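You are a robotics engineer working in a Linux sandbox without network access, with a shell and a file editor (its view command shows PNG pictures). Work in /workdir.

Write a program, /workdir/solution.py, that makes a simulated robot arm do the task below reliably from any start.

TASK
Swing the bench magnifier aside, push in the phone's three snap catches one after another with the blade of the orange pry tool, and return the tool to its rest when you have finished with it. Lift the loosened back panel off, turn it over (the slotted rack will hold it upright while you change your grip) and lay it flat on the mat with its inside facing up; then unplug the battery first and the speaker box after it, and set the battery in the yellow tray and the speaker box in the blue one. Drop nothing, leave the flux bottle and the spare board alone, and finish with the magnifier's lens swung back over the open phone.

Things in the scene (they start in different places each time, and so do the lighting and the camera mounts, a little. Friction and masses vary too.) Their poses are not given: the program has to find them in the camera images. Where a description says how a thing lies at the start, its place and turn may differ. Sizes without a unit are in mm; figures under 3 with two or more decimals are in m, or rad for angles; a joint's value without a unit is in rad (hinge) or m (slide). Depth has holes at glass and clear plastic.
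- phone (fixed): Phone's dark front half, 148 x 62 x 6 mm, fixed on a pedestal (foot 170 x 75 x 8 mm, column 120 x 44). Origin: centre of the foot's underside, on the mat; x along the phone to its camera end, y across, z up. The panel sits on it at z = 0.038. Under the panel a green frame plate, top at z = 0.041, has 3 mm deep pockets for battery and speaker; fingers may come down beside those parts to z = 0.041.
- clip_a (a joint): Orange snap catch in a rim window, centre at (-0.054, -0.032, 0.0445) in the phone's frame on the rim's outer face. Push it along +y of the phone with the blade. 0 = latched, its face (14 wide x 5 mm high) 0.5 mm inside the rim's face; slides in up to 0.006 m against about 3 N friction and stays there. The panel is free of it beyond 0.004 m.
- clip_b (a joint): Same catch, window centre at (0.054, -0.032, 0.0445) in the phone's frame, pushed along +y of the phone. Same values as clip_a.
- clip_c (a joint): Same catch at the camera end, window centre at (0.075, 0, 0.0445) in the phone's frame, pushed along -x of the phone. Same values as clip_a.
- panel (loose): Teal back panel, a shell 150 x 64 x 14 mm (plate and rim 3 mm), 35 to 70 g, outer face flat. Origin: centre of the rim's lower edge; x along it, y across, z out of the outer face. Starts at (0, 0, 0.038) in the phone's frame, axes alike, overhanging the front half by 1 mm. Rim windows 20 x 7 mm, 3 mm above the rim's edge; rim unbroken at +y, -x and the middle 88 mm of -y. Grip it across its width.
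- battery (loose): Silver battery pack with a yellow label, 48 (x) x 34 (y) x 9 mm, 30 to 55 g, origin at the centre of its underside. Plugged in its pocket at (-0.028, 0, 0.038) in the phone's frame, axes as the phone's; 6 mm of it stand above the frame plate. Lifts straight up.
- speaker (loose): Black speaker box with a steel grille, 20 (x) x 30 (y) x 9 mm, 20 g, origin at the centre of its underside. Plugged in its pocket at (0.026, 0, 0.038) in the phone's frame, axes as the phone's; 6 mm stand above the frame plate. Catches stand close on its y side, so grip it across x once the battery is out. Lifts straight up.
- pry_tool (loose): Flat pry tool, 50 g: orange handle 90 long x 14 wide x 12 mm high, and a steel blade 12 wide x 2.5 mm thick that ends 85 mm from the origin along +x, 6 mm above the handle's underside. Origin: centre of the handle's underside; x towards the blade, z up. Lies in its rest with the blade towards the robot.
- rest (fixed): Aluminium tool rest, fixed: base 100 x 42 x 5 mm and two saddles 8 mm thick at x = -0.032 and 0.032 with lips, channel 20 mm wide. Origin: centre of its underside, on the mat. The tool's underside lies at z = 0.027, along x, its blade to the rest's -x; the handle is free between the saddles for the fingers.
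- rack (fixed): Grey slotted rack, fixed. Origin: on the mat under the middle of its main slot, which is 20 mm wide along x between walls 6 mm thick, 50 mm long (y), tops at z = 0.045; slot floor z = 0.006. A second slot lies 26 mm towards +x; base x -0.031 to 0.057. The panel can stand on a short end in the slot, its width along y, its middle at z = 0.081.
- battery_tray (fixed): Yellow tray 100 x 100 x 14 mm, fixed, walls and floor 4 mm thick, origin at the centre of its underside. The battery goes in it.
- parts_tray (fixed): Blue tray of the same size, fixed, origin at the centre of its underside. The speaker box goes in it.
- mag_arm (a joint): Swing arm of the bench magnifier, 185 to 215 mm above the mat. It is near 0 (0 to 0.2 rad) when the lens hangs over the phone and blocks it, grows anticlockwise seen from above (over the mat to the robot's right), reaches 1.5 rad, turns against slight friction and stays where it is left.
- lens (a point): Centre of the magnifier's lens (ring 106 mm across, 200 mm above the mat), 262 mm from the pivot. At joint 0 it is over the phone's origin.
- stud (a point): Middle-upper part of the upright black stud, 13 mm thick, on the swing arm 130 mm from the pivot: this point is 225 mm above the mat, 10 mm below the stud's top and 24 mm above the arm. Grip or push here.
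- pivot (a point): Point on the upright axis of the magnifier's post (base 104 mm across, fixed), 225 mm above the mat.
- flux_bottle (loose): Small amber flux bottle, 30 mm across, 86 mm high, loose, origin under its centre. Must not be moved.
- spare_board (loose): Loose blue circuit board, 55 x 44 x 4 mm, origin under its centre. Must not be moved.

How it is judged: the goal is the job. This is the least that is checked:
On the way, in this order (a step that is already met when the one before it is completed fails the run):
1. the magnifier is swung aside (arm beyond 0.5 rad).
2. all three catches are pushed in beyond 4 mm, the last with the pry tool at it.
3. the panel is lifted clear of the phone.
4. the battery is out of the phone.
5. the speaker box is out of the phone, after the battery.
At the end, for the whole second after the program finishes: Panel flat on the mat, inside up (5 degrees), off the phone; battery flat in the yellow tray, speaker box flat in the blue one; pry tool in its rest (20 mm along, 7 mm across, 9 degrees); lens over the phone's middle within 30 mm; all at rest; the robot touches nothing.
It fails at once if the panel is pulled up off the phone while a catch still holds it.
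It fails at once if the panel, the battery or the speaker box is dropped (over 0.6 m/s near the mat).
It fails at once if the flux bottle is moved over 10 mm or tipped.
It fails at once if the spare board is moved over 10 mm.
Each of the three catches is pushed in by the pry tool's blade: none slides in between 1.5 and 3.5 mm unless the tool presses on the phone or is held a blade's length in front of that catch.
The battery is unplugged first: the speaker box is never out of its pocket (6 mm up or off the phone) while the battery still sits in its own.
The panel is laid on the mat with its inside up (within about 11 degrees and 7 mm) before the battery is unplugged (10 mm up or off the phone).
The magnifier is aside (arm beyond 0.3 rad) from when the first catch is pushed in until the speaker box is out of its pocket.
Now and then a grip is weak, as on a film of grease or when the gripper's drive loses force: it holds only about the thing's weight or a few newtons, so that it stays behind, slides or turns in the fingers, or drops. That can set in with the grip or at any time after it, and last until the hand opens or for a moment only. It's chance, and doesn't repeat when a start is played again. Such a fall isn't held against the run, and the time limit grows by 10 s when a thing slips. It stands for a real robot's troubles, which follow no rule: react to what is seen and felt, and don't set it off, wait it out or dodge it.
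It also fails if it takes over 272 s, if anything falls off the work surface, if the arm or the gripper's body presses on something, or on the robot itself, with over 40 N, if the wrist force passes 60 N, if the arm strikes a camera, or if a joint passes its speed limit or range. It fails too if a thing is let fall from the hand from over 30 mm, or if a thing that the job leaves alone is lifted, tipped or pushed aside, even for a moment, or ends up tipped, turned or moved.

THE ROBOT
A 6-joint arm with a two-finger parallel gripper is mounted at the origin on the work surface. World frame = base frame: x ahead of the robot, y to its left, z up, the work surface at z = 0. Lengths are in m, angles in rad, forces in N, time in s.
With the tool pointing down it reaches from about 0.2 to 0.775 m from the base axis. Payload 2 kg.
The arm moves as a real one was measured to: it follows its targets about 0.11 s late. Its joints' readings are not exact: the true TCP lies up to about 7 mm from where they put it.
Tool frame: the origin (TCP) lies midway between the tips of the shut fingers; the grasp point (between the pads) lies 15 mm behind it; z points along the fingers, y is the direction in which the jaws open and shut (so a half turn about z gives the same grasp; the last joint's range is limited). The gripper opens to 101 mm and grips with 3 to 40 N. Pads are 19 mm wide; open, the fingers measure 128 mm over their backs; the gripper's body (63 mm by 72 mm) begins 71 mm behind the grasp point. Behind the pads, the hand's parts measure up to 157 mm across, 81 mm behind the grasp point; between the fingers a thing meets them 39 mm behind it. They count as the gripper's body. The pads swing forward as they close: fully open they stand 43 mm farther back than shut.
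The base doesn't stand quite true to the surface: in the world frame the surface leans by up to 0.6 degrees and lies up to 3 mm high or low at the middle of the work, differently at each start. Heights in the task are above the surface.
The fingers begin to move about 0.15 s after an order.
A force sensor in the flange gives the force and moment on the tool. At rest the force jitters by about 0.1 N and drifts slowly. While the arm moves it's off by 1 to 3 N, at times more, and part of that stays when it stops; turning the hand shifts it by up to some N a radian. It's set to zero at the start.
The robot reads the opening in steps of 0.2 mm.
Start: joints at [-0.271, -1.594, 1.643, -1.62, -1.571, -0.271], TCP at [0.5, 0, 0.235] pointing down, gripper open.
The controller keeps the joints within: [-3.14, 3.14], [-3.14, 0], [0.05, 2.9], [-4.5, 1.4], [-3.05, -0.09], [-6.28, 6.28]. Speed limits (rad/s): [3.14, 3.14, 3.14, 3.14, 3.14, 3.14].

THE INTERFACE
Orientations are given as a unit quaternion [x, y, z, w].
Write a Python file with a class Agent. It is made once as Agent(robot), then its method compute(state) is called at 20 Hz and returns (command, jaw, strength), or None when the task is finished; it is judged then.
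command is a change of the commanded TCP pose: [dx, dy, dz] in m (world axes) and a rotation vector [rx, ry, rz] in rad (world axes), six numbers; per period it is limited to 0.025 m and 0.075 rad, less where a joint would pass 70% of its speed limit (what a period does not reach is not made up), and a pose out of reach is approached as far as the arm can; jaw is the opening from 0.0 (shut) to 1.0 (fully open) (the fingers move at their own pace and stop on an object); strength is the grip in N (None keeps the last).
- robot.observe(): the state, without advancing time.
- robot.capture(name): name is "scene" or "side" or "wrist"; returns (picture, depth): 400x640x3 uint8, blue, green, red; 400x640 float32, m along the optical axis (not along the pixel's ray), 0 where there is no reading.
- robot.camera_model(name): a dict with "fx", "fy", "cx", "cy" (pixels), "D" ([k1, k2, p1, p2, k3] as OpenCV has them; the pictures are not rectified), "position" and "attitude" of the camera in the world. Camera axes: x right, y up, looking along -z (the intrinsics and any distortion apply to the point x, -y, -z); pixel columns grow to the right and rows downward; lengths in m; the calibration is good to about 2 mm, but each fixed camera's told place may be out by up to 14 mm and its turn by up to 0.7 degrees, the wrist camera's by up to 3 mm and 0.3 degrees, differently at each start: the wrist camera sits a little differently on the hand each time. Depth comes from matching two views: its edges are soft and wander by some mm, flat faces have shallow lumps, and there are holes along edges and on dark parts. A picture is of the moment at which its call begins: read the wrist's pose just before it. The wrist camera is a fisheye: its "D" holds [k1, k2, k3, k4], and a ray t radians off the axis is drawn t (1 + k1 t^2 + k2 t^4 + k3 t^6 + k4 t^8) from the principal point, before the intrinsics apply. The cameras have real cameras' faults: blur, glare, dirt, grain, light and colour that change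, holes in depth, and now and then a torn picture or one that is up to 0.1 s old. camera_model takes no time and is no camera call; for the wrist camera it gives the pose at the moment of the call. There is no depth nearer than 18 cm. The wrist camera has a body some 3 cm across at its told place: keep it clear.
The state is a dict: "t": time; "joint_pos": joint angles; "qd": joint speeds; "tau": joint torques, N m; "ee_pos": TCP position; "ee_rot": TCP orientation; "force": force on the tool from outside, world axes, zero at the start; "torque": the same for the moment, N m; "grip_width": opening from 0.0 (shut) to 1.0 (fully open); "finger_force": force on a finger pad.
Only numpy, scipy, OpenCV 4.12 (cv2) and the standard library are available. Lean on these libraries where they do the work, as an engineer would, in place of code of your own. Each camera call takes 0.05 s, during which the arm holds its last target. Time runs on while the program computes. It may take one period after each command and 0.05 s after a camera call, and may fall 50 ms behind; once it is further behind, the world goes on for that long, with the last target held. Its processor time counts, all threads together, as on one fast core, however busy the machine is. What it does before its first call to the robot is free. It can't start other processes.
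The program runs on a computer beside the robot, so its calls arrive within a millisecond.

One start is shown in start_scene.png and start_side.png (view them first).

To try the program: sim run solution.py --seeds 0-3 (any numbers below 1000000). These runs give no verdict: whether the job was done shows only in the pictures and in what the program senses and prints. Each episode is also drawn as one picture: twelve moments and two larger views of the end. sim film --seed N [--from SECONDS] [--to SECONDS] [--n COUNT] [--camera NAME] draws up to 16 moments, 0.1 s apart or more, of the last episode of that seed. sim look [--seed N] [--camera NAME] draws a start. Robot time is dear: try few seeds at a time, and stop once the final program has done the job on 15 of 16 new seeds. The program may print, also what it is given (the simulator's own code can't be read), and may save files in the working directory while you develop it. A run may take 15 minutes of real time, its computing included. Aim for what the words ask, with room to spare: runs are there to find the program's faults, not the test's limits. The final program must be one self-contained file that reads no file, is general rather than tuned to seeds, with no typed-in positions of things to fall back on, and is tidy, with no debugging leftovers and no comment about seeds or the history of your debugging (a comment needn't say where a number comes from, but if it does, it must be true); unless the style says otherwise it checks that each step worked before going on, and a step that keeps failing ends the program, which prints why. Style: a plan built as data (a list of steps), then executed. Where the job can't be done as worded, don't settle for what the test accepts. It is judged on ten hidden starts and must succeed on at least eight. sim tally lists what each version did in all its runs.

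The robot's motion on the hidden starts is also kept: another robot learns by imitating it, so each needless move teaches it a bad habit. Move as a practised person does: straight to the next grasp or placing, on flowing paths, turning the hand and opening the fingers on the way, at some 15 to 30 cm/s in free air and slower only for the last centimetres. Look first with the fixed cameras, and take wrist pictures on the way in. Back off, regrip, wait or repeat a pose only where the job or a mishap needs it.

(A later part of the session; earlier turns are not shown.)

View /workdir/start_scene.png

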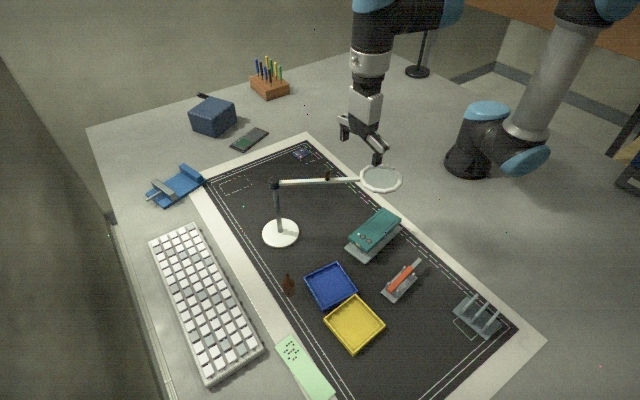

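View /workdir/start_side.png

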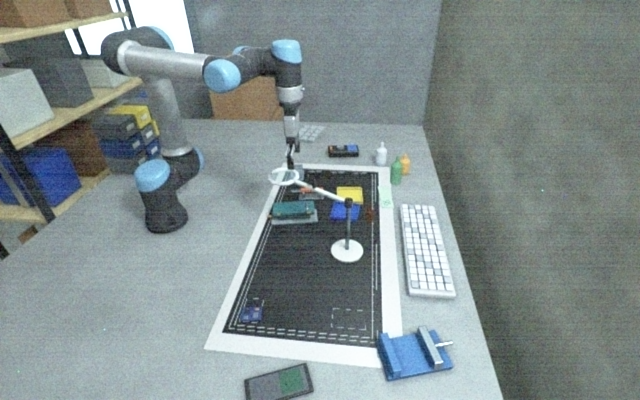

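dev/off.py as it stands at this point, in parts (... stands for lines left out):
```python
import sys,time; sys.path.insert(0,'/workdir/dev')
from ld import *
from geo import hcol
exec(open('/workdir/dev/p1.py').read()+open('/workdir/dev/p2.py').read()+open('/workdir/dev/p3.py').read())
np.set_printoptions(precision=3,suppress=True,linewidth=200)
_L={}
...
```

```bash
cd /workdir; python3 - <<'E'
s=open('dev/p1.py').read()
s=s.replace('''    """A step did not have the effect it should have."""
''','''    """A step did not have the effect it should have."""
''')
s=s.replace("PLANAR, UNROLLED, FREE = (0, 1, 5), (0, 1, 2, 4, 5), (0, 1, 2, 3, 4, 5)\n",
"""# Axes along and about which a fit may move a thing (see nudge).
PLANAR, UNROLLED, FREE = (0, 1, 5), (0, 1, 2, 4, 5), (0, 1, 2, 3, 4, 5)
BETWEEN_PADS, UPRIGHT = (0, 1, 2, 4), (1, 2, 3, 4)
""")
s=s.replace('''def turn_between(a, b):
    return np.arccos(np.clip((np.trace(a[:3, :3].T @ b[:3, :3]) - 1) / 2, -1, 1))


''','''def upright_frame(position, x_axis, z_axis):
    """Pose with the given x axis whose z axis is as near the given one as can be."""
    x_axis = x_axis / norm(x_axis)
    y_axis = np.cross(z_axis, x_axis)
    y_axis /= norm(y_axis)
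    return np.vstack([np.c_[x_axis, y_axis, np.cross(x_axis, y_axis), position], (0, 0, 0, 1)])


''')
s=s.replace('''"phone": boxes((0, 0, 4, 170, 75, 8), (0, 0, 24, 150, 64, 48), (-84, 0, 20, 20, 16, 16)),''','''"phone": boxes((0, 0, 4, 170, 75, 8), (0, 0, 20.5, 148, 62, 41), (-84, 0, 18, 28, 14, 14),
                   (-54, -25, 44, 14, 14, 6), (54, -25, 44, 14, 14, 6), (68, 0, 44, 14, 14, 6)),''')
s=s.replace('''    "yellow": boxes((0, 0, 7, 100, 100, 14)),
    "blue": boxes((0, 0, 7, 100, 100, 14)),
''','''    "yellow": TRAY,
    "blue": TRAY,
''').replace('''# Space that each''','''TRAY = boxes((0, 0, 2, 100, 100, 4), (48, 0, 7, 4, 100, 14), (-48, 0, 7, 4, 100, 14),
             (0, 48, 7, 100, 4, 14), (0, -48, 7, 100, 4, 14))
# Space that each''').replace('''"yellow": ("yellow", BULK["yellow"][0]), "blue": ("blue", BULK["blue"][0])}''','''**{colour: (colour, boxes((0, 0, 7, 100, 100, 14))[0]) for colour in ("yellow", "blue")}}''')
s=s.replace('''"teal": lambda: np.minimum(g, 1.15 * b) - r, "orange": lambda: r - g,''','''"teal": lambda: np.minimum(g, b) - r - 0.3 * np.abs(g - b), "orange": lambda: r - g,''')
s=s.replace("0, 0, 8, 104, 104, 16","0, 0, 7, 104, 104, 14")
s=s.replace('''    things["phone"], things["panel"] = phone, phone @ PANEL_ON_PHONE
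''','''    things["phone"], things["panel"] = phone, phone @ PANEL_ON_PHONE
    things.update({name: phone @ pocket for name, pocket in POCKETS.items()})
''')
s+='''

def fit_part(view, name, rough):
    """Centre the battery or the speaker box on the depth points that lie where its top face should be."""
    size = BULK[name][0, 1]
    local = apply(inv(rough), view.band(rough[2, 3] - 0.02, rough[2, 3] + 0.04))
    local = local[(np.abs(local - (0, 0, size[2])) < (*size[:2] / 2 + 0.008, 0.0025)).all(1)]
    patch = Grid(-size[:2] / 2 - 0.01, size[:2] / 2 + 0.01, 0.002)
    blobs = patch.blobs(patch.count(local) > 0, close=3, trim=3)
    if not blobs or len(blobs[0]) * patch.cell ** 2 < 0.4 * size[0] * size[1]:
        raise Failure(f"the {name} is not where it should be")
    face = local[patch.lookup(patch.count(blobs[0]), local) > 0]
    low, high = np.percentile(face[:, :2], (1, 99), axis=0)
    whole = np.abs(high - low - size[:2]) < 0.004
    return rough @ frame(*(whole * (low + high) / 2))


# -------------------------------------------------------------------------- finding what was dropped

def main_face(points, eye):
    """The flat face that most of the points lie on: its centre's pose (z towards eye), length and width."""
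    sample = thinned(points, 600)
    corners = sample[np.random.default_rng(0).integers(len(sample), size=(200, 3))]
    normals = np.cross(corners[:, 1] - corners[:, 0], corners[:, 2] - corners[:, 0])
    normals /= norm(normals, axis=1, keepdims=True) + 1e-12
    votes = (np.abs(np.einsum("kni,ki->kn", sample - corners[:, :1], normals)) < 0.001).sum(1) * normals.any(1)
    centre, normal = corners[votes.argmax(), 0], normals[votes.argmax()]
    for _ in range(3):
        face = points[np.abs((points - centre) @ normal) < 0.0015]
        centre = face.mean(0)
        normal, _, along = np.linalg.eigh(np.cov(face.T))[1].T
    plane = upright_frame(centre, along, normal * np.sign((eye - centre) @ normal))
    flat = apply(inv(plane), face)
    patch = Grid((-0.1, -0.1), (0.1, 0.1), 0.0025)
    pieces = [blob for blob in patch.blobs(patch.count(flat) > 0, close=3, trim=3) if len(blob) > 20]
    if not pieces:
        return plane, 0.0, 0.0
    middle, yaw, length, width = rectangle(np.vstack(pieces))
    return plane @ frame(*middle, 0, yaw), length, width


def clusters(points):
    """The points split into groups that are apart when seen from above."""
    points = points[REACH.index(points)[1]]
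    return [points[REACH.lookup(REACH.count(blob), points) > 0]
            for blob in REACH.blobs(REACH.count(points) > 0, close=3, trim=2) if len(blob) > 15]


def locate_tool(view):
    for points in clusters(view.band(0.004, 0.1, view.tint("orange") > 0.2)):
        along = np.linalg.eigh(np.cov(points.T))[1][:, 2]
        low, high = np.percentile(points @ along, (1, 99))
        if abs(high - low - 0.09) > 0.02:
            continue
        centre = points.mean(0) + along * ((low + high) / 2 - points.mean(0) @ along)
        around = view.band(0.003, 0.12)
        poses = [upright_frame(centre, way * along, (0, 0, 1)) @ frame(z=-0.011) for way in (1, -1)]
        poses = [fit_thing(view, "tool", pose, UNROLLED, view.points_of("orange"))[0] for pose in poses]
        return max(poses, key=lambda pose: np.sum(
            box_distance(apply(inv(pose), around), boxes((70, 0, 6, 26, 12, 2.5))) < 0.0015))
    raise Failure("cannot find the pry tool")


def locate_panel(view, strays, rack, guess):
    for points in clusters(strays):
        if np.percentile(points[:, 2], 95) > 0.135 and within(rack, points, 0.045, 0.045).mean() > 0.8:
            slot = min(SLOTS, key=lambda x: abs(np.median(apply(inv(rack), points)[:, 0]) - x))
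            facing = 0 if guess[:3, 2] @ rack[:3, 0] > 0 else np.pi
            return rack @ frame(slot, 0, STANDING_HEIGHT, facing, np.pi / 2)
        face, length, width = main_face(points, view.camera[:3, 3])
        if abs(length - 0.145) < 0.025 and abs(width - 0.06) < 0.015:
            local = apply(inv(face), points[within(face, points, 0.08, 0.037)])
            rim_up = np.mean(local[:, 2] > 0.005) > 0.06
            rough = face @ (frame(z=0.004) @ HALF_TURN_X if rim_up else frame(z=-0.007))
            return fit_thing(view, "panel", rough, FREE, points)[0]
    raise Failure("cannot find the panel")


def locate_part(view, name, strays, guess):
    size = BULK[name][0, 1]
    found = []
    for points in clusters(strays):
        face, length, width = main_face(points, view.camera[:3, 3])
        if -0.012 < length - size[:2].max() < 0.005 and -0.01 < width - size[:2].min() < 0.005:
            found.append(face @ frame(0, 0, -size[2], 0 if size[0] > size[1] else np.pi / 2))
    if not found:
        raise Failure(f"cannot find the {name}")
    return min(found, key=lambda pose: norm((pose - guess)[:2, 3]))
'''
open('dev/p1.py','w').write(s)

s=open('dev/p2.py').read()
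a=s.index('    def command(self)')
s=s[:a]+'''    def command(self):
        self.recent.append(self.goal)
        pose = self.bench @ to_poses(np.mean(self.recent, axis=0))
        shift = pose[:3, 3] - self.sent[:3, 3]
        turn = Rotation.from_matrix(pose[:3, :3] @ self.sent[:3, :3].T).as_rotvec()
        change = np.r_[shift, turn] / max(1, norm(shift) / 0.022, norm(turn) / 0.073)
        self.sent = rigid(Rotation.from_rotvec(change[3:]) * Rotation.from_matrix(self.sent[:3, :3]),
                          self.sent[:3, 3] + change[:3])
        return change, self.opening / FULL_OPENING, self.strength

    def force(self):
        """Recent mean of the force on the hand. The sensor wanders, so only its changes are used."""
        return np.mean(list(self.forces)[-3:], axis=0)

    def accept_force(self):
        self.forces.extend([self.forces[-1]] * self.forces.maxlen)

    def halt(self):
        """Stop where the hand is, which also takes the pressure off a contact."""
        self.hold(np.r_[self.pose[:3, 3], to_vector(self.pose, self.goal[3])[3:]])

    def tick(self):
        """Let one period pass, and object if the load is lost or the hand bumps into something."""
        yield
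        if self.load_width is not None and self.width < self.load_width - 0.003:
            self.load_width = None
            raise Failure("the load slipped out of the fingers")
        if norm(self.forces[-1] - self.forces[0]) > BUMP_FORCE:
            self.halt()
            self.accept_force()
            raise Failure("the hand met something unexpected")

    @staticmethod
    def stretch(start, pose, speed):
        """Set points, one per period, from the vector start straight to pose."""
        end = to_vector(pose, start[3])
        joints = posture(to_poses(np.linspace(start, end, 9)))[0]
        duration = max(norm((end - start)[:3]) / speed, norm((end - start)[3:]) / TURN_RATE,
                       8 * np.abs(wrap(np.diff(joints, axis=0))).max() / JOINT_RATE)
        return np.linspace(start, end, max(1, int(np.ceil(duration / PERIOD - 0.2))) + 1)[1:]

    def follow(self, path):
        for self.goal in path:
            yield from self.tick()

    def move(self, pose, speed=APPROACH):
        """Head for pose. This returns before the hand is there, so that the next move blends in."""
        yield from self.follow(self.stretch(self.goal, pose, speed))

    def settle(self, tolerance=0.0015):
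        """Wait until the fingers and the camera have all but arrived."""
        for _ in range(SMOOTHING + 12):
            if norm((self.pose - self.target) @ [[0, 0.09], [0, 0], [0, 0.17], [1, 1]], axis=0).max() < tolerance:
                return
            yield from self.tick()
        # The controller has dropped part of a command: count from where the hand really is.
        self.sent = self.tcp(self.state)
        for _ in range(SMOOTHING):
            yield from self.tick()

    def creep(self, pose, force, speed=CREEP):
        """Move slowly towards pose and stop if that takes the given force; returns whether it did."""
        start = self.force()
        direction = self.bench[:3, :3] @ (pose[:3, 3] - self.pose[:3, 3])
        direction /= norm(direction)
        path = self.stretch(self.goal, pose, speed)
        for self.goal in [*path, *[path[-1]] * (SMOOTHING - 1)]:
            yield from self.tick()
            if (start - self.forces[-1]) @ direction > force:
                self.halt()
                return True
        return False

    def close(self, width, strength):
        """Shut the fingers on something of the given width, giving way to any push; returns whether it is there.

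        They are sent only a little past it, so that they do not swing on into it if it slips.
        """
        start = self.force()
        self.opening, self.strength = max(width - 0.008, 0), strength
        widths = []
        while len(widths) < 6 or (widths[-3] - widths[-1] > 0.0003 and len(widths) < 40):
            yield
            push = (self.forces[-1] - start) @ self.bench[:3, :3]
            if norm(push) > 6:
                self.hold(self.goal + np.r_[np.clip(push * 1.5e-5, -0.0005, 0.0005), 0, 0, 0])
            widths.append(self.width)
        self.accept_force()
        return -0.004 < self.width - width < 0.003

    def release(self, opening):
        """Open the fingers and wait until they are clear."""
        self.load_width, self.opening = None, opening
        clear = min(opening - 0.002, self.width + 0.008)
        for _ in range(20):
            if self.width > clear:
                break
            yield
        self.accept_force()
'''
s=s.replace('''    def sense(self, state):''','''    @property
    def weak(self):
        return self.state["finger_force"] < 0.3 * self.strength

    def sense(self, state):''')
open('dev/p2.py','w').write(s)
E
cat > dev/p3.py <<'E'


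# ------------------------------------------------------------------------------------------- the job

ROOM = 0.02              # clearance that is sought round the hand and its load
STANDOFF = -0.012        # where the blade waits before a window
STUD_WIDTH, STUD_OPENING = 0.013, 0.042
TOOL_WIDTH, TOOL_OPENING = 0.014, 0.036
PANEL_WIDTH, PANEL_OPENING = 0.064, 0.084
PART_GAP = 0.013         # by how much the fingers open beyond a part's width


def panel_grips(panel, inside):
    """Hand poses in the panel's frame that grip it across its middle from one face and can be had from above.

    The hand leans along the panel, by about half of the quarter turn that follows, and its camera is
    uppermost when the panel is put down. The pads' leading corners stop short of the far face.
    """
    face = HALF_TURN_X if inside else np.eye(4)
    spare = 0.0025 if inside or panel[2, 3] < 0.03 else 0.001
    grips = []
    for yaw, pitch in itertools.product((0, np.pi), np.radians((-45, -35) if inside else (30, 37, 45))):
        corner = np.array([np.sign(pitch) * PAD_HALF_WIDTH, 0, setback(PANEL_WIDTH)])
        spot = frame(corner[0] * (1 - abs(pitch) / (np.pi / 4)), 0, spare - 0.007, 0, pitch)
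        grips.append(face @ frame(yaw=yaw) @ spot @ frame(*-corner))
    return [grip for grip in grips if (panel @ grip)[2, 2] > 0.4]


def squared(held):
    """Pose in the hand of a thing that was about at held, once the jaws have squared and centred it."""
    across = np.abs(held[1, :3]).argmax()
    axis = held[:3, across] * np.sign(held[1, across])
    pose = rigid(Rotation.from_rotvec(np.cross(axis, (0, 1, 0))), (0, 0, 0)) @ held
    pose[:3, 3] = held[:3, 3] * (1, 0, 1)
    return pose


class Job:
    """What is known of the bench, and the steps of the plan."""

    def __init__(self, robot):
        self.robot = robot
        self.arm = Arm(robot.observe())
        self.lenses = {}
        self.mount = np.zeros(3)         # correction to the wrist camera's place, in the hand's frame
        self.things = {}                 # poses of the things that are not in the hand
        self.load = self.held = None     # name of the thing in the hand and its pose there
        self.strayed = set()             # things that lie where a mishap left them
        self.pushed = set()              # catches that are in
        self.attempt = 0                 # how often the present step has failed before
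        self.mat = self.mat_size = self.bare = self.clutter = self.phone_bearing = None
        self.rest_known = self.height_known = False

    # ---- seeing

    def on_mat(self, points, margin=-0.025):
        return within(self.mat, points, *self.mat_size + margin)

    def capture(self, name):
        hand = inv(self.arm.bench) @ Arm.tcp(self.robot.observe())
        model = self.robot.camera_model(name)
        picture, depth = self.robot.capture(name)
        if name not in self.lenses:
            self.lenses[name] = Lens(model)
        camera = inv(self.arm.bench) @ rigid(Rotation.from_quat(model["attitude"]), model["position"]) @ HALF_TURN_X
        if name == "wrist":
            camera[:3, 3] += hand[:3, :3] @ self.mount
        return self.lenses[name], picture, depth, camera, hand

    def look(self, read, still=True):
        """Take up to three wrist pictures, until read makes sense of one; returns what it makes of it."""
        if still:
            yield from self.arm.settle()
        for pictures_left in (2, 1, 0):
            try:
                return read(View(*self.capture("wrist"), self.on_mat))
            except Failure as failure:
                print("   (again:", failure, ")")  # DEBUG
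                if not pictures_left:
                    raise
            yield from self.arm.tick()

    def see(self, view, name, z=None):
        """Measure a thing that lies about where it was last seen, and level at height z if that is given."""
        rough = inv(view.level) @ self.things[name]
        if z is not None:
            rough = levelled(rough, z)
        if name in POCKETS:
            pose = fit_part(view, name, rough)
        elif z is not None:
            pose, outline, _ = fit_thing(view, name, rough)
            print("   see", name, round(outline, 2))  # DEBUG
            if outline < 0.3:
                raise Failure(f"cannot make out the {name}")
        else:
            pose = self.fit_loose(view, name, rough, UNROLLED if name == "tool" else FREE)
        print("   moved", name, (to_vector(inv(rough) @ pose, 0) * (1e3, 1e3, 1e3, 57, 57, 57)).round(1))  # DEBUG
        self.things[name] = view.level @ pose
        return self.things[name]

    @staticmethod
    def fit_loose(view, name, rough, axes, above_height=0.002):
        """Fit the tool or the panel on both outline and depth."""
        cloud = view.points_of("orange") if name == "tool" else view.band(above_height, 0.3)[::2]
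        pose, outline, surface = fit_thing(view, name, rough, axes, cloud)
        print("   loose", name, round(outline, 2), round(surface, 2))  # DEBUG
        if outline < 0.6 and surface < 0.7:
            raise Failure(f"cannot make out the {name}")
        return pose

    def see_load(self, view):
        """Pose in the hand at which the view shows the tool or the panel, which may have turned there."""
        hand = inv(view.level) @ view.hand
        pads = frame(z=setback(self.arm.width) + 0.008)
        for pitch in np.radians((0, 20, -20, 40, -40)):
            rough = hand @ pads @ frame(pitch=pitch) @ inv(pads) @ self.held
            with contextlib.suppress(Failure):
                held = inv(hand) @ self.fit_loose(view, self.load, rough, BETWEEN_PADS)
                print("   in hand", (to_vector(inv(self.held) @ held, 0) * (1e3, 1e3, 1e3, 57, 57, 57)).round(1))  # DEBUG
                return held
        raise Failure(f"cannot make out the {self.load} in the fingers")

    def see_phone(self, view):
        """Measure the shut phone by its panel."""
        self.things["phone"] = self.see(view, "panel", PANEL_ON_PHONE[2, 3]) @ inv(PANEL_ON_PHONE)
        self.things.update({name: self.things["phone"] @ pocket for name, pocket in POCKETS.items()})

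    def see_magnifier(self, view):
        self.things["magnifier"] = view.level @ fit_magnifier(view, self.things["magnifier"])
        self.bare |= find_bare(view)

    def see_rack(self, view, axes, least):
        pose, share, count = fit_rack(view.band(0.025, 0.05), levelled(self.things["rack"]), axes)
        print("   rack", round(share, 2), count, (to_vector(inv(self.things["rack"]) @ view.level @ pose, 0) * (1e3, 1e3, 1e3, 57, 57, 57)).round(1))  # DEBUG
        if share < 0.6 or count < least:
            raise Failure("cannot make out the rack")
        self.things["rack"] = view.level @ pose

    def locate(self, view, name):
        """Find a thing wherever it has come to lie."""
        guess = self.things[name]
        if name == "tool":
            return view.level @ locate_tool(view)
        for tray in ("yellow", "blue"):
            with contextlib.suppress(Failure):
                self.see(view, tray, 0.0)
        strays = view.band(0.002, 0.17)
        strays = strays[self.on_mat(strays, 0.06)]
        for other, pose in self.things.items():
            if other != name:
                known = (PANEL_SHELL if other == "panel" else BULK[other]) + [[0, 0, 0], [0.006, 0.006, 0]]
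                strays = strays[box_distance(apply(inv(pose) @ view.level, strays), known) > 0.003]
        if name == "panel":
            return view.level @ locate_panel(view, strays, levelled(self.things["rack"]), guess)
        return view.level @ locate_part(view, name, strays, guess)

    # ---- keeping clear

    def clearance(self, poses, opening, load=None, ignore=()):
        """Least gap between the robot with its load (name, pose in the hand) and anything else, for each pose."""
        poses = np.array(poses)
        spheres = np.vstack([hand_spheres(opening)] + ([load_spheres(*load)] if load else []))
        _, housings, reachable = posture(poses)
        centres = np.einsum("nij,sj->nsi", poses[:, :3, :3], spheres[:, :3]) + poses[:, None, :3, 3]
        centres = np.concatenate([centres, housings], axis=1).reshape(-1, 3)
        radii = np.r_[spheres[:, 3], [0.065] * 3]
        gaps = [box_distance(apply(inv(pose), centres), BULK[name])
                for name, pose in self.things.items() if name not in ignore]
        if len(self.clutter):
            gaps.append(box_distance(centres, self.clutter))
        if "mat" not in ignore:
            gaps.append(centres[:, 2])
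        gaps = (np.min(gaps, axis=0).reshape(len(poses), -1) - radii).min(1)
        return np.where(reachable, gaps, -1.0)

    @staticmethod
    def choose(options, room, cost, what):
        """The cheapest of the options, where each millimetre of missing room counts heavily against one."""
        scored = [(cost(option) + 300 * max(ROOM - gap, 0), k, gap)
                  for k, option in enumerate(options) if (gap := room(option)) > -0.004]
        if not scored:
            raise Failure(f"there is no room to {what}")
        print("   choose", what, min(scored)[1], round(min(scored)[2], 3))  # DEBUG
        return options[min(scored)[1]]

    def effort(self, pose):
        """Rough time it takes to bring the hand to pose."""
        change = to_vector(pose, self.arm.goal[3]) - self.arm.goal
        return np.hypot(norm(change[:3]) / CRUISE, norm(change[3:]) / TURN_RATE)

    @property
    def carried(self):
        return (self.load, self.held) if self.load else None

    def travel(self, pose, opening=None):
        """Go to pose, straight or over the lowest arch that keeps clear, setting the fingers on the way."""
        arm = self.arm
        start, end = arm.goal, to_vector(pose, arm.goal[3])
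        width = opening or arm.width
        end_gaps = self.clearance([arm.target, pose], width, self.carried)
        best, route = -0.015, None
        for rise, ramp in itertools.product(np.arange(0, 0.3, 0.02), (0.35, 0.12)):
            corners = start + np.outer((0, ramp, 1 - ramp, 1), end - start)
            corners[1:3, 2] = np.maximum(corners[1:3, 2], min(start[2], end[2]) + rise)
            samples = np.vstack([np.linspace(a, b, 8, endpoint=False) for a, b in zip(corners, corners[1:])])
            # Near its ends the way need not be much clearer than the ends themselves.
            wanted = [gap - 0.002 + 0.15 * norm((samples - vector) * (1, 1, 1, 0.1, 0.1, 0.1), axis=1)
                      for gap, vector in zip(end_gaps, (start, end))]
            spare = np.min(self.clearance(to_poses(samples), width, self.carried)
                           - np.minimum(np.minimum(*wanted), ROOM + 0.005))
            if spare > best:
                best, route = spare, corners
                chosen = rise, ramp  # DEBUG
            if spare >= 0:
                break
        if route is None:
            raise Failure("there is no clear way for the hand")
        print("   travel", chosen, round(best, 3), end.round(2))  # DEBUG
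        arm.opening = opening or arm.opening
        for corner in route[1:]:
            yield from arm.move(to_poses(corner), CRUISE)

    def free_spot(self, name, lying):
        """Where on bare mat the hand can soonest put the load; lying is its pose there, up to place and yaw."""
        bare = cv2.morphologyEx(self.bare.astype(np.uint8), cv2.MORPH_CLOSE, np.ones((3, 3), np.uint8))
        for other in self.strayed & set(self.things):
            bare[within(levelled(self.things[other]), REACH.at(0), 0.08, 0.04)] = 0
        free = cv2.distanceTransform(bare * self.on_mat(REACH.at(0), -0.015), cv2.DIST_L2, 3) * REACH.cell
        centres = REACH.xy[::4, ::4][free[::4, ::4] > 0.04]
        outline = np.array([(x, y) for x in np.linspace(-0.075, 0.075, 9) for y in (-0.032, 0, 0.032)] +
                           [(x, y) for x in (-0.015, 0.015) for y in (-0.052, 0.052)])
        options = []
        for yaw in np.arange(0, 2 * np.pi, np.pi / 12):
            turned = frame(yaw=yaw) @ lying
            margin = REACH.lookup(free, centres[:, None] + outline @ frame(yaw=-yaw)[:2, :2]).min(1)
            change = to_vector(turned @ inv(self.held), self.arm.goal[3]) - self.arm.goal
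            cost = np.hypot(norm(centres + change[:2], axis=1) / CRUISE, norm(change[3:]) / TURN_RATE)
            cost += 150 * np.maximum(ROOM - margin, 0)
            options += [(cost[k], frame(*centres[k]) @ turned) for k in np.argsort(cost)[:90:3] if margin[k] > 0.01]
        options.sort(key=lambda option: option[0])
        for first in range(0, len(options), 15):
            spots = [spot for _, spot in options[first:first + 15]]
            rooms = [self.clearance([above(spot @ inv(self.held), height) for spot in spots], PANEL_OPENING,
                                    ignore=("mat",)) for height in (0, 0.04)]
            fits = np.minimum(*rooms) > ROOM
            if fits.any():
                return spots[fits.argmax()]
        raise Failure(f"there is no free place on the mat for the {name}")

    # ---- gripping and letting go

    def reach(self, name, hand):
        """Come in along the fingers to the grip pose; feel the way if the thing lies where it fell."""
        yield from self.arm.move(hand @ frame(z=0.022))
        if name not in self.strayed:
            yield from self.arm.move(hand)
        elif (yield from self.arm.creep(hand, 4.0, 0.015)) and norm((self.arm.pose - hand)[:3, 3]) > 0.004:
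            raise Failure(f"something is in the fingers' way beside the {name}")
        yield from self.arm.settle(0.003)

    def pick_up(self, name, width, strength, height, gripped=None):
        """Grip a thing that lies between the fingers and lift it; if the grip feels weak, take it anew.

        gripped is a step that is run once the fingers have shut.
        """
        arm = self.arm
        opening, hand = arm.opening, arm.target
        for _ in range(3):
            if not (yield from arm.close(width, strength)):
                raise Failure(f"the fingers shut to {arm.width * 1000:.0f} mm on the {name}")
            arm.load_width = arm.width
            self.load, self.held = name, squared(inv(arm.pose) @ self.things[name])
            resting = self.things.pop(name)
            if gripped:
                yield from gripped(resting)
            for point in arm.stretch(arm.goal, above(arm.target, 0.012), 0.04):
                if arm.weak:
                    break
                yield from arm.follow([point])
            else:
                yield from arm.move(above(arm.target, height - 0.012), 0.13)
                self.strayed.discard(name)
                return
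            print(f"the grip on the {name} feels weak; taking it anew")
            yield from arm.move(hand, 0.04)
            yield from arm.settle()
            yield from self.let_go(opening)
        raise Failure(f"the grip on the {name} stays weak")

    def set_down(self, hand, doubt=0.003):
        """Lower the load until it is felt to rest, which should be within doubt of the given hand pose."""
        yield from self.arm.move(above(hand, doubt + 0.01))
        yield from self.arm.move(above(hand, doubt + 0.001), 0.045)
        felt = yield from self.arm.creep(above(hand, -min(doubt, 0.005)), 3.0)
        print("   down", felt, round(1000 * (self.arm.pose - hand)[2, 3], 1))  # DEBUG
        return self.arm.pose[2, 3] - hand[2, 3]

    def let_go(self, opening):
        self.things[self.load] = self.arm.pose @ self.held
        self.load = self.held = None
        yield from self.arm.release(opening)

    def put_aside(self):
        """Lay a load that can no longer be trusted on the mat, feeling all the way, and let go of it."""
        lying = frame(z=0.005) if self.load == "tool" else frame(z=0.007)
        if self.load == "panel" and (self.held[2, 2] < 0):
            lying = lying @ HALF_TURN_X
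        hand = self.free_spot(self.load, lying) @ inv(self.held)
        yield from self.travel(above(hand, 0.08))
        yield from self.arm.creep(hand, 4.0, 0.02)
        yield from self.let_go(self.arm.width + 0.02)

    def recover(self, name):
        """After a failure: get clear and, unless the step's thing is still held, find out where it is."""
        arm = self.arm
        if self.load and arm.load_width is not None:
            if self.attempt < 3 or self.load in POCKETS:
                yield from arm.move(above(arm.target, 0.015))
                return
            yield from self.put_aside()
        elif self.load:
            yield from self.let_go(min(arm.width + 0.025, FULL_OPENING))
        else:
            yield from arm.release(min(max(arm.opening, arm.width + 0.015), FULL_OPENING))
        if not self.things:
            return
        yield from arm.move(above(arm.target, 0.05), 0.15)
        if name is None:
            return
        self.strayed.add(name)
        spot = self.things[name][:2, 3]
        for height, first in ((0.13, 0), (0.19, np.pi / 2), (0.16, np.pi)):
            poses = [frame(*spot, height + extra, arm.goal[3] + first + turn) @ frame(-0.07)
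                     for extra in (0, 0.05, 0.12) for turn in np.radians((0, -45, 45, -90, 90))]
            yield from self.travel(self.choose(poses, lambda pose: self.clearance([pose], PANEL_OPENING)[0],
                                               self.effort, f"look for the {name}"), PANEL_OPENING)
            with contextlib.suppress(Failure):
                self.things[name] = yield from self.look(lambda view: self.locate(view, name))
                print("   found", name, to_vector(self.things[name], 0).round(3))  # DEBUG
                return
        raise Failure(f"cannot find the {name}")

    # ---- the first look and the magnifier

    def survey(self):
        shots = [self.capture(name) for name in ("scene", "side", "wrist")]
        scene, side, wrist = (View(*shot) for shot in shots)
        align(scene, wrist)
        align(side, wrist)
        self.mat, self.mat_size = find_mat([wrist, scene, side])
        wrist = View(*shots[2], self.on_mat)
        things = find_things(wrist, scene, side, self.on_mat(REACH.at(0), 0.025))
        self.bare = find_bare(wrist)
        self.clutter = find_clutter(wrist, lambda points: self.on_mat(points, 0.03))
        self.phone_bearing = np.arctan2(*(things["phone"] - things["magnifier"])[1::-1, 3])
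        self.things = things
        self.arm.set_bench(self.arm.bench @ wrist.level)
        yield

    def swing_magnifier(self, angle):
        """Lead the arm by its stud to the given angle from the phone."""
        arm = self.arm
        grip = min((frame(STUD_RADIUS, 0, 0.215, yaw) for yaw in (0, np.pi)),
                   key=lambda grip: self.effort(self.things["magnifier"] @ grip))
        yield from self.travel(above(self.things["magnifier"] @ grip, 0.04), STUD_OPENING)
        yield from self.look(self.see_magnifier)
        start = self.things["magnifier"]
        yield from arm.move(start @ grip)
        yield from arm.settle(0.008)
        if not (yield from arm.close(STUD_WIDTH, 6.0)):
            raise Failure("the fingers missed the stud")
        sweep = wrap(self.phone_bearing + angle - heading(start))
        for yaw in np.linspace(0, sweep, int(abs(sweep) / 0.055) + 2)[1:]:
            self.things["magnifier"] = start @ frame(yaw=yaw)
            yield from arm.follow([to_vector(self.things["magnifier"] @ grip, arm.goal[3])])
        yield from arm.settle(0.002)
        if abs(arm.width - STUD_WIDTH) > 0.004:
            raise Failure("the stud slipped out of the fingers")
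        yield from arm.release(STUD_OPENING)
        yield from arm.move(above(arm.target, 0.045), 0.15)

    def check_lens(self):
        yield from self.look(self.see_magnifier)
        miss = norm((self.things["magnifier"] @ frame(LENS_RADIUS) - self.things["phone"])[:2, 3])
        print("   lens", round(miss * 1000, 1), wrap(heading(self.things["magnifier"]) - self.phone_bearing))  # DEBUG
        if miss > 0.022:
            self.phone_bearing = np.arctan2(*(self.things["phone"] - self.things["magnifier"])[1::-1, 3])
            raise Failure(f"the lens is {miss * 1000:.0f} mm from the phone's middle")

    # ---- the pry tool

    def take_tool(self):
        strayed = "tool" in self.strayed
        tool = self.things["tool"]
        grip = frame(z=-0.005 if tool[2, 3] > 0.02 and not strayed else 0.002)
        if strayed:
            grip = self.choose([frame(x) @ grip for x in (0, -0.01, 0.01, -0.02, 0.02)],
                               lambda grip: self.clearance([tool @ grip], TOOL_OPENING, ignore=("tool", "mat"))[0],
                               lambda grip: 100 * abs(grip[0, 3]), "grip the pry tool")
        yield from self.travel(tool @ grip @ frame(z=0.05), TOOL_OPENING)

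        def read(view):
            self.bare |= find_bare(view)
            return self.see(view, "tool", None if strayed else TOOL_IN_REST[2, 3])
        yield from self.reach("tool", (yield from self.look(read)) @ grip)
        yield from self.pick_up("tool", TOOL_WIDTH, 40.0, 0.035, self.gauge_tool)

    def gauge_tool(self, resting):
        """Measure the tool in the fingers while it still lies on its support, which fixes its height."""
        def read(view):
            hand = inv(view.level) @ view.hand
            pose, outline, _ = fit_thing(view, "tool", inv(view.level) @ resting)
            if outline < 0.5:
                raise Failure("cannot make out the pry tool in the fingers")
            return inv(hand) @ pose
        self.held = yield from self.look(read, still=False)
        if not self.rest_known:
            # The jaws have centred the tool, so the offset that the camera still sees is its own error.
            error = self.held[1, 3]
            self.mount[1] -= error
            self.held[1, 3] = 0
            self.things["rest"] = resting @ frame(y=-error) @ inv(TOOL_IN_REST)
            self.rest_known = True
            print("   mount", round(error * 1000, 1))  # DEBUG

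    def blade_pose(self, catch, slant, depth):
        """Hand pose that puts the leading corner of the blade depth inside a catch's window."""
        spread = max(2 * BLADE_HALF_WIDTH * np.cos(slant) - CATCH_DEPTH * abs(np.tan(slant)), 0)
        rise = (0, 0, 0.0015, -0.0015)[self.attempt % 4]
        corner = self.things["phone"] @ WINDOWS[catch] @ frame(depth, -np.sign(slant) * spread / 2, rise, slant)
        return corner @ frame(y=np.sign(slant) * BLADE_HALF_WIDTH) @ inv(self.held @ BLADE_TIP)

    def push_catch(self, catch):
        """Push a catch home with the blade, slanting the tool if something stands before the window."""
        arm = self.arm

        def room(slant):
            poses = [self.blade_pose(catch, slant, depth) for depth in (STANDOFF, CATCH_DEPTH)]
            return self.clearance(poses, arm.width, self.carried, ("phone", "panel", "mat", *POCKETS)).min()

        def read(view):
            """How far the blade is in, and how far its tip has shifted in the hand."""
            self.see_phone(view)
            held = self.see_load(view)
            tip = inv(self.things["phone"] @ WINDOWS[catch]) @ view.hand @ held @ BLADE_TIP
            shift = norm(((held - self.held) @ BLADE_TIP)[::2, 3])
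            print("   tip", (tip[:3, 3] * 1000).round(1), round(shift * 1000, 1))  # DEBUG
            if shift > 0.0015:
                self.held = held
            return tip[0, 3] + BLADE_HALF_WIDTH * abs(tip[1, 0]), shift

        slant = self.choose(np.radians(range(-45, 46, 5)), room, abs, f"reach catch {catch}")
        yield from self.travel(self.blade_pose(catch, slant, STANDOFF))
        depth, shift = yield from self.look(read)
        if shift < 0.003 and not arm.weak:
            yield from arm.move(self.blade_pose(catch, slant, -0.003), 0.04)
            back = self.blade_pose(catch, slant, STANDOFF)
            try:
                yield from arm.creep(self.blade_pose(catch, slant, CATCH_DEPTH + 0.002), 7.0)
                depth, shift = yield from self.look(read, still=False)
            except Failure:
                yield from arm.move(back, 0.06)
                raise
            yield from arm.move(back, 0.06)
        if depth > CATCH_DEPTH - 0.0013:
            self.pushed.add(catch)
        elif shift >= 0.003 or arm.weak:
            yield from self.return_tool()
            raise Failure("the pry tool was loose in the fingers and has been put back")
        else:
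            raise Failure(f"the blade went only {depth * 1000:.1f} mm in")

    def return_tool(self):
        def hand_pose():
            # If the tool has slid, it goes back a little off centre so that the fingers miss the saddles.
            offset = inv(self.held)[0, 3]
            return self.things["rest"] @ TOOL_IN_REST @ frame(np.clip(offset, -0.014, 0.014) - offset) @ inv(self.held)

        def read(view):
            held = self.see_load(view)
            if norm(((held - self.held) @ BLADE_TIP)[::2, 3]) > 0.002:
                self.held = held
            with contextlib.suppress(Failure):
                self.see_rack(view, PLANAR, 300)
        yield from self.travel(above(hand_pose(), 0.035))
        yield from self.look(read)
        if (yield from self.set_down(hand_pose())) > 0.003:
            raise Failure("the pry tool met the rest too high")
        yield from self.let_go(TOOL_OPENING)
        yield from self.arm.move(above(self.arm.target, 0.04), 0.15)
        yield from self.look(lambda view: self.see(view, "tool", TOOL_IN_REST[2, 3]), still=False)
        if not self.tool_in_rest():
            raise Failure("the pry tool does not lie in its rest")

    def tool_in_rest(self):
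        if "tool" not in self.things:
            return False
        offset = to_vector(inv(self.things["rest"] @ TOOL_IN_REST) @ self.things["tool"], 0)
        return (np.abs(offset[:5]) < (0.014, 0.006, 0.004, 0.12, 0.08)).all()

    def tool_finished(self):
        return self.pushed == set(WINDOWS) and self.tool_in_rest()

    # ---- the panel

    def standing(self, way):
        slot, yaw, pitch = way
        return self.things["rack"] @ frame(slot, 0, STANDING_HEIGHT, yaw, pitch)

    def ways_to_stand(self, held):
        """Each way (slot, yaw, pitch) to stand the panel in the rack, with the room it leaves for both grips."""
        ways = {}
        for way in itertools.product(SLOTS, (0, np.pi), (-np.pi / 2, np.pi / 2)):
            panel = self.standing(way)
            hand = panel @ inv(held)
            if hand[2, 2] > 0.3:
                poses = [hand, above(hand, 0.06)] + [panel @ grip for grip in panel_grips(panel, True)]
                rooms = self.clearance(poses, PANEL_OPENING, ignore=("rack", "panel"))
                ways[way] = min(rooms[:2].min(), rooms[2:].max(initial=-1))
        return ways

    def room_to_grip_panel(self, grip):
        hand = self.things["panel"] @ grip
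        under = () if "panel" in self.strayed else ("phone", "rack", *POCKETS)
        return self.clearance([hand, hand @ frame(z=0.04)], PANEL_OPENING, ignore=("panel", "mat", *under)).min()

    def lift_panel(self):
        panel = self.things["panel"]
        grip = self.choose(
            panel_grips(panel, False),
            lambda grip: min(self.room_to_grip_panel(grip), max(self.ways_to_stand(inv(grip)).values(), default=-1)),
            lambda grip: self.effort(panel @ grip) + 3 * grip[2, 2], "grip the panel")
        yield from self.travel(panel @ grip @ frame(z=0.04), PANEL_OPENING)
        yield from self.look((lambda view: self.see(view, "panel")) if "panel" in self.strayed else self.see_phone)
        yield from self.reach("panel", self.things["panel"] @ grip)
        yield from self.pick_up("panel", PANEL_WIDTH, 35.0, 0.035)

    def stand_panel(self):
        arm = self.arm
        ways = self.ways_to_stand(self.held)
        way = self.choose(list(ways), ways.get, lambda way: self.effort(self.standing(way) @ inv(self.held)),
                          "stand the panel in the rack")
        yield from self.travel(above(self.standing(way) @ inv(self.held), 0.06))

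        def read(view):
            self.held = self.see_load(view)
            self.see_rack(view, (0,), 30)
        yield from self.look(read)
        slot, yaw, pitch = way
        hand = self.standing((slot + (0, 0.003, -0.003)[self.attempt % 3], yaw, pitch)) @ inv(self.held)
        yield from arm.move(above(hand, 0.055))
        yield from arm.move(above(hand, 0.043), 0.05)
        if (yield from arm.creep(above(hand, 0.034), 4.0, 0.015)):
            raise Failure("the panel met the top of a wall")
        yield from self.set_down(hand, 0.004)
        yield from self.let_go(PANEL_OPENING)
        yield from arm.move(arm.target @ frame(z=0.035), 0.15)

    def regrip_panel(self):
        """Take the panel from its inner side; from the first grip the hand swings over the panel's top."""
        arm = self.arm
        panel = self.things["panel"]
        grip = self.choose(panel_grips(panel, True), self.room_to_grip_panel, lambda grip: self.effort(panel @ grip),
                           "grip the panel from inside")
        hover = panel @ grip @ frame(z=0.045)
        if "panel" in self.strayed:
            yield from self.travel(hover, PANEL_OPENING)
        else:
            shares = np.linspace(0, 1, 7)[1:]
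            arch = arm.goal + np.outer(shares, to_vector(hover, arm.goal[3]) - arm.goal)
            arch[:, 2] += 0.035 * np.sin(np.pi * shares)
            for pose in to_poses(arch):
                yield from arm.move(pose, CRUISE)

        def read(view):
            if abs(panel[2, 0]) < 0.95:
                return self.see(view, "panel")
            pose = self.fit_loose(view, "panel", inv(view.level) @ panel, UPRIGHT, 0.05)
            print("   standing", (to_vector(inv(panel) @ view.level @ pose, 0) * (1e3, 1e3, 1e3, 57, 57, 57)).round(1))  # DEBUG
            return view.level @ pose
        self.things["panel"] = yield from self.look(read)
        yield from self.reach("panel", self.things["panel"] @ grip)
        yield from self.pick_up("panel", PANEL_WIDTH, 35.0, 0.06)

    def lay_panel(self):
        spot = self.free_spot("panel", frame(z=0.007) @ HALF_TURN_X)
        yield from self.travel(above(spot @ inv(self.held), 0.035))

        def read(view):
            self.held = self.see_load(view)
            return view.level @ spot @ inv(self.held)
        yield from self.set_down((yield from self.look(read)))
        yield from self.let_go(PANEL_OPENING)
        yield from self.arm.move(above(self.arm.target, 0.045), 0.15)
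        yield from self.look(lambda view: self.see(view, "panel"), still=False)
        if not self.panel_laid():
            raise Failure("the panel does not lie flat")

    def panel_laid(self):
        panel = self.things.get("panel")
        return (panel is not None and panel[2, 2] < -np.cos(0.05) and panel[2, 3] < 0.012
                and self.on_mat(apply(panel, [(0.07, 0, 0), (-0.07, 0, 0)]), 0).all())

    def panel_turned(self):
        """Whether the panel can be taken from its inner side without standing it in the rack."""
        panel = self.things.get("panel")
        return panel is not None and panel[2, 2] < 0.25

    # ---- battery and speaker box

    def unplug(self, name, across):
        """Take a part out of its pocket with the jaws across the given axis, or pick it up where it fell."""
        arm = self.arm
        part, size = self.things[name], BULK[name][0, 1]
        pocket = self.things["phone"] @ POCKETS[name]
        seated = norm((part - pocket)[:2, 3]) < 0.008 and abs((part - pocket)[2, 3]) < 0.0025 and part[2, 2] > 0.997
        if seated:
            self.strayed.discard(name)
            part = self.things[name] = frame(*(part - pocket)[:2, 3]) @ pocket
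        tips = FRAME_PLATE - POCKETS[name][2, 3] + 0.0007 if seated else 0.002
        options = [(size[axis], frame(0, 0, tips - setback(size[axis]), yaw + (1 - axis) * np.pi / 2))
                   for axis in ((across,) if seated else (0, 1)) for yaw in (0, np.pi)]
        ignore = (name, "mat", "phone", *POCKETS) if seated else (name, "mat")
        width, grip = self.choose(
            options, lambda option: self.clearance([part @ option[1]], option[0] + PART_GAP, ignore=ignore)[0],
            lambda option: self.effort(part @ option[1]), f"grip the {name}")
        yield from self.travel(part @ grip @ frame(z=0.045), width + PART_GAP)
        hand = (yield from self.look(lambda view: self.see(view, name, POCKETS[name][2, 3] if seated else None))) @ grip
        if seated and not self.height_known:
            hand = yield from self.feel_plate(name, hand, setback(width + PART_GAP) - setback(width) + 0.0007)
        else:
            yield from self.reach(name, hand)
        yield from self.pick_up(name, width, 30.0, 0.033)

    def feel_plate(self, name, hand, gap):
        """Come down beside a part until the open fingers touch the frame plate, which should be gap below
        their tips at the pose hand. That tells the camera's error in height, and so the true grip pose."""
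        arm = self.arm
        touch = above(hand, -gap)
        yield from arm.move(above(touch, 0.018))
        yield from arm.move(above(touch, 0.005), 0.05)
        if not (yield from arm.creep(above(touch, -0.005), 3.0)):
            raise Failure("the fingers did not find the frame plate")
        error = (arm.pose - touch)[2, 3]
        print("   height", round(error * 1000, 1))  # DEBUG
        if error > 0.0045:
            raise Failure(f"a finger came down on the {name}")
        self.mount[2] += error
        self.height_known = True
        self.things[name] = above(self.things[name], error)
        yield from arm.move(above(hand, error), 0.05)
        yield from arm.settle(0.002)

    def put_in_tray(self, name, tray):
        arm = self.arm
        opening = arm.width + PART_GAP

        def hand_at(yaw):
            return self.things[tray] @ frame(0, 0, TRAY_FLOOR, yaw) @ inv(self.held)

        def read(view):
            """Measure the tray, and tell whether the part still sits in the fingers as it was taken."""
            self.see(view, tray, 0.0)
            with contextlib.suppress(Failure):
                fit_part(view, name, inv(view.level) @ view.hand @ self.held)
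                return True
            return False
        yaw = self.choose(np.arange(0, 2 * np.pi, np.pi / 12),
                          lambda yaw: self.clearance([hand_at(yaw)], opening, ignore=(tray, "mat"))[0],
                          lambda yaw: self.effort(hand_at(yaw)), f"reach the {tray} tray")
        yield from self.travel(above(hand_at(yaw), 0.04))
        firm = yield from self.look(read)
        yield from self.set_down(hand_at(yaw), 0.003 if firm else 0.025)
        yield from self.let_go(opening)
        yield from arm.move(above(arm.target, 0.04), 0.15)
        yield from self.look(lambda view: self.see(view, name, TRAY_FLOOR), still=False)
        if not self.in_tray(name, tray):
            raise Failure(f"the {name} does not lie flat in its tray")

    def in_tray(self, name, tray):
        if name not in self.things:
            return False
        part = inv(self.things[tray]) @ self.things[name]
        return np.abs(part[:2, 3]).max() < 0.038 and abs(part[2, 3] - TRAY_FLOOR) < 0.003 and part[2, 2] > 0.996


# ------------------------------------------------------------------------------------------ the plan

@dataclasses.dataclass
class Step:
    name: str
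    action: typing.Callable              # generator function of the job
    thing: str = None                    # what it handles; this is looked for if the step fails without it in hand
    back: str = None                     # the step from which to go on in that case
    skip: typing.Callable = None         # tells from the job whether there is nothing left for it to do


def catch_step(catch):
    return Step(f"push catch {catch}", lambda job: job.push_catch(catch), "tool", "take the pry tool",
                lambda job: catch in job.pushed)


def part_steps(name, across, tray):
    def placed(job):
        return job.in_tray(name, tray)
    return [Step(f"unplug the {name}", lambda job: job.unplug(name, across), name, None, placed),
            Step(f"set the {name} in the {tray} tray", lambda job: job.put_in_tray(name, tray), name,
                 f"unplug the {name}", placed)]


PLAN = [
    Step("survey the bench", Job.survey),
    Step("swing the magnifier aside", lambda job: job.swing_magnifier(1.3)),
    Step("take the pry tool", Job.take_tool, "tool", None, Job.tool_finished),
    catch_step("a"),
    catch_step("b"),
    catch_step("c"),
    Step("return the pry tool", Job.return_tool, "tool", "take the pry tool", Job.tool_finished),
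    Step("lift the panel", Job.lift_panel, "panel", None, Job.panel_turned),
    Step("stand the panel in the rack", Job.stand_panel, "panel", "lift the panel", Job.panel_turned),
    Step("change the grip", Job.regrip_panel, "panel", "lift the panel", Job.panel_laid),
    Step("lay the panel inside up", Job.lay_panel, "panel", "lift the panel", Job.panel_laid),
    *part_steps("battery", 1, "yellow"),
    *part_steps("speaker", 0, "blue"),
    Step("swing the magnifier back", lambda job: job.swing_magnifier(0.03)),
    Step("check the lens", Job.check_lens, None, "swing the magnifier back"),
]
ATTEMPTS = 5


def execute(plan, job):
    """Run the steps in turn. After a failure, recover and try again; give up on a step that keeps failing."""
    names = [step.name for step in plan]
    failures = collections.Counter()
    index = 0
    while index < len(plan):
        step = plan[index]
        job.attempt = failures[step.name]
        try:
            if not (step.skip and step.skip(job)):
                print(f"{job.arm.state['t']:.1f} s: {step.name}")
                yield from step.action(job)
            index += 1
        except Failure as failure:
            print(f"{job.arm.state['t']:.1f} s: could not {step.name}: {failure}")
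            failures[step.name] += 1
            if failures[step.name] == ATTEMPTS:
                print(f"stopping: this step has failed {ATTEMPTS} times")
                return
            try:
                yield from job.recover(step.thing)
            except Failure as obstacle:
                print(f"stopping: {obstacle}")
                return
            if step.back and not job.load:
                index = names.index(step.back)
    print("the job is done")


class Agent:
    def __init__(self, robot):
        self.job = Job(robot)
        self.progress = execute(PLAN, self.job)

    def compute(self, state):
        self.job.arm.sense(state)
        for _ in self.progress:
            return self.job.arm.command()
        return None
E
python3 - <<'E'
s=open('/workdir/dev/p1.py').read()
s=s.replace("import collections\nimport itertools\n","import collections\nimport contextlib\nimport dataclasses\nimport itertools\nimport typing\n")
s=s.replace("STUD_RADIUS = 0.13\n","CATCH_DEPTH = 0.0065     # of a catch's face behind the rim's when it is pushed home\nSTUD_RADIUS, LENS_RADIUS = 0.13, 0.262\n")
s=s.replace('def fit_rack(points, rough):','def fit_rack(points, rough, axes=PLANAR):').replace('''returns it with the share of them that lie on its walls."""''','''returns it, the share of them on its walls, and their number."""''')
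s=s.replace('''    tops = thinned(points[points[:, 2] > 0.04], 300)
    if len(tops) < 30:
        return rough, 0.0''','''    count, tops = len(points), thinned(points[points[:, 2] > 0.04], 300)
    if len(tops) < 20:
        return rough, 0.0, count''').replace('''inv(nudge(start, values, PLANAR)), points), RACK_WALLS)
    result = least_squares(misfit, np.zeros(3), loss="cauchy", f_scale=0.0015, x_scale=(0.001, 0.001, 0.02),
                           max_nfev=15, ftol=1e-3)
    return nudge(start, result.x, PLANAR), np.mean(np.abs(result.fun) < 0.002)''','''inv(nudge(start, values, axes)), points), RACK_WALLS)
    result = solve(misfit, axes, 0.0015)
    return nudge(start, result.x, axes), np.mean(np.abs(result.fun) < 0.002), count''')
s=s.replace('''        scale = [0.001 if axis < 3 else 0.02 for axis in axes]
        result = least_squares(misfit, np.zeros(len(axes)), loss="cauchy", f_scale=0.3 * search, x_scale=scale,
                               max_nfev=10, ftol=1e-3)
''','''        result = solve(misfit, axes, 0.3 * search)
''').replace('''def silhouette(''','''def solve(misfit, axes, tolerance):
    """Robust least squares for a small move along the given axes; misfits beyond tolerance count little."""
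    return least_squares(misfit, np.zeros(len(axes)), loss="cauchy", f_scale=tolerance, max_nfev=12, ftol=1e-3,
                         x_scale=[0.001 if axis < 3 else 0.02 for axis in axes])


def silhouette(''')
open('/workdir/dev/p1.py','w').write(s)
E
cat > dev/go.sh <<'E'
#!/bin/bash
cd /workdir; cat dev/p1.py dev/p2.py dev/p3.py | grep -v '# DEBUG' > solution.py; cat dev/p1.py dev/p2.py dev/p3.py dev/tail.py $2 > dev/run.py
sim run dev/run.py --seeds $1 | python3 dev/ren.py run | grep -v FILE | tee -a dev/all.log > dev/last.log
E
time dev/go.sh 2,7; cat dev/last.log
```

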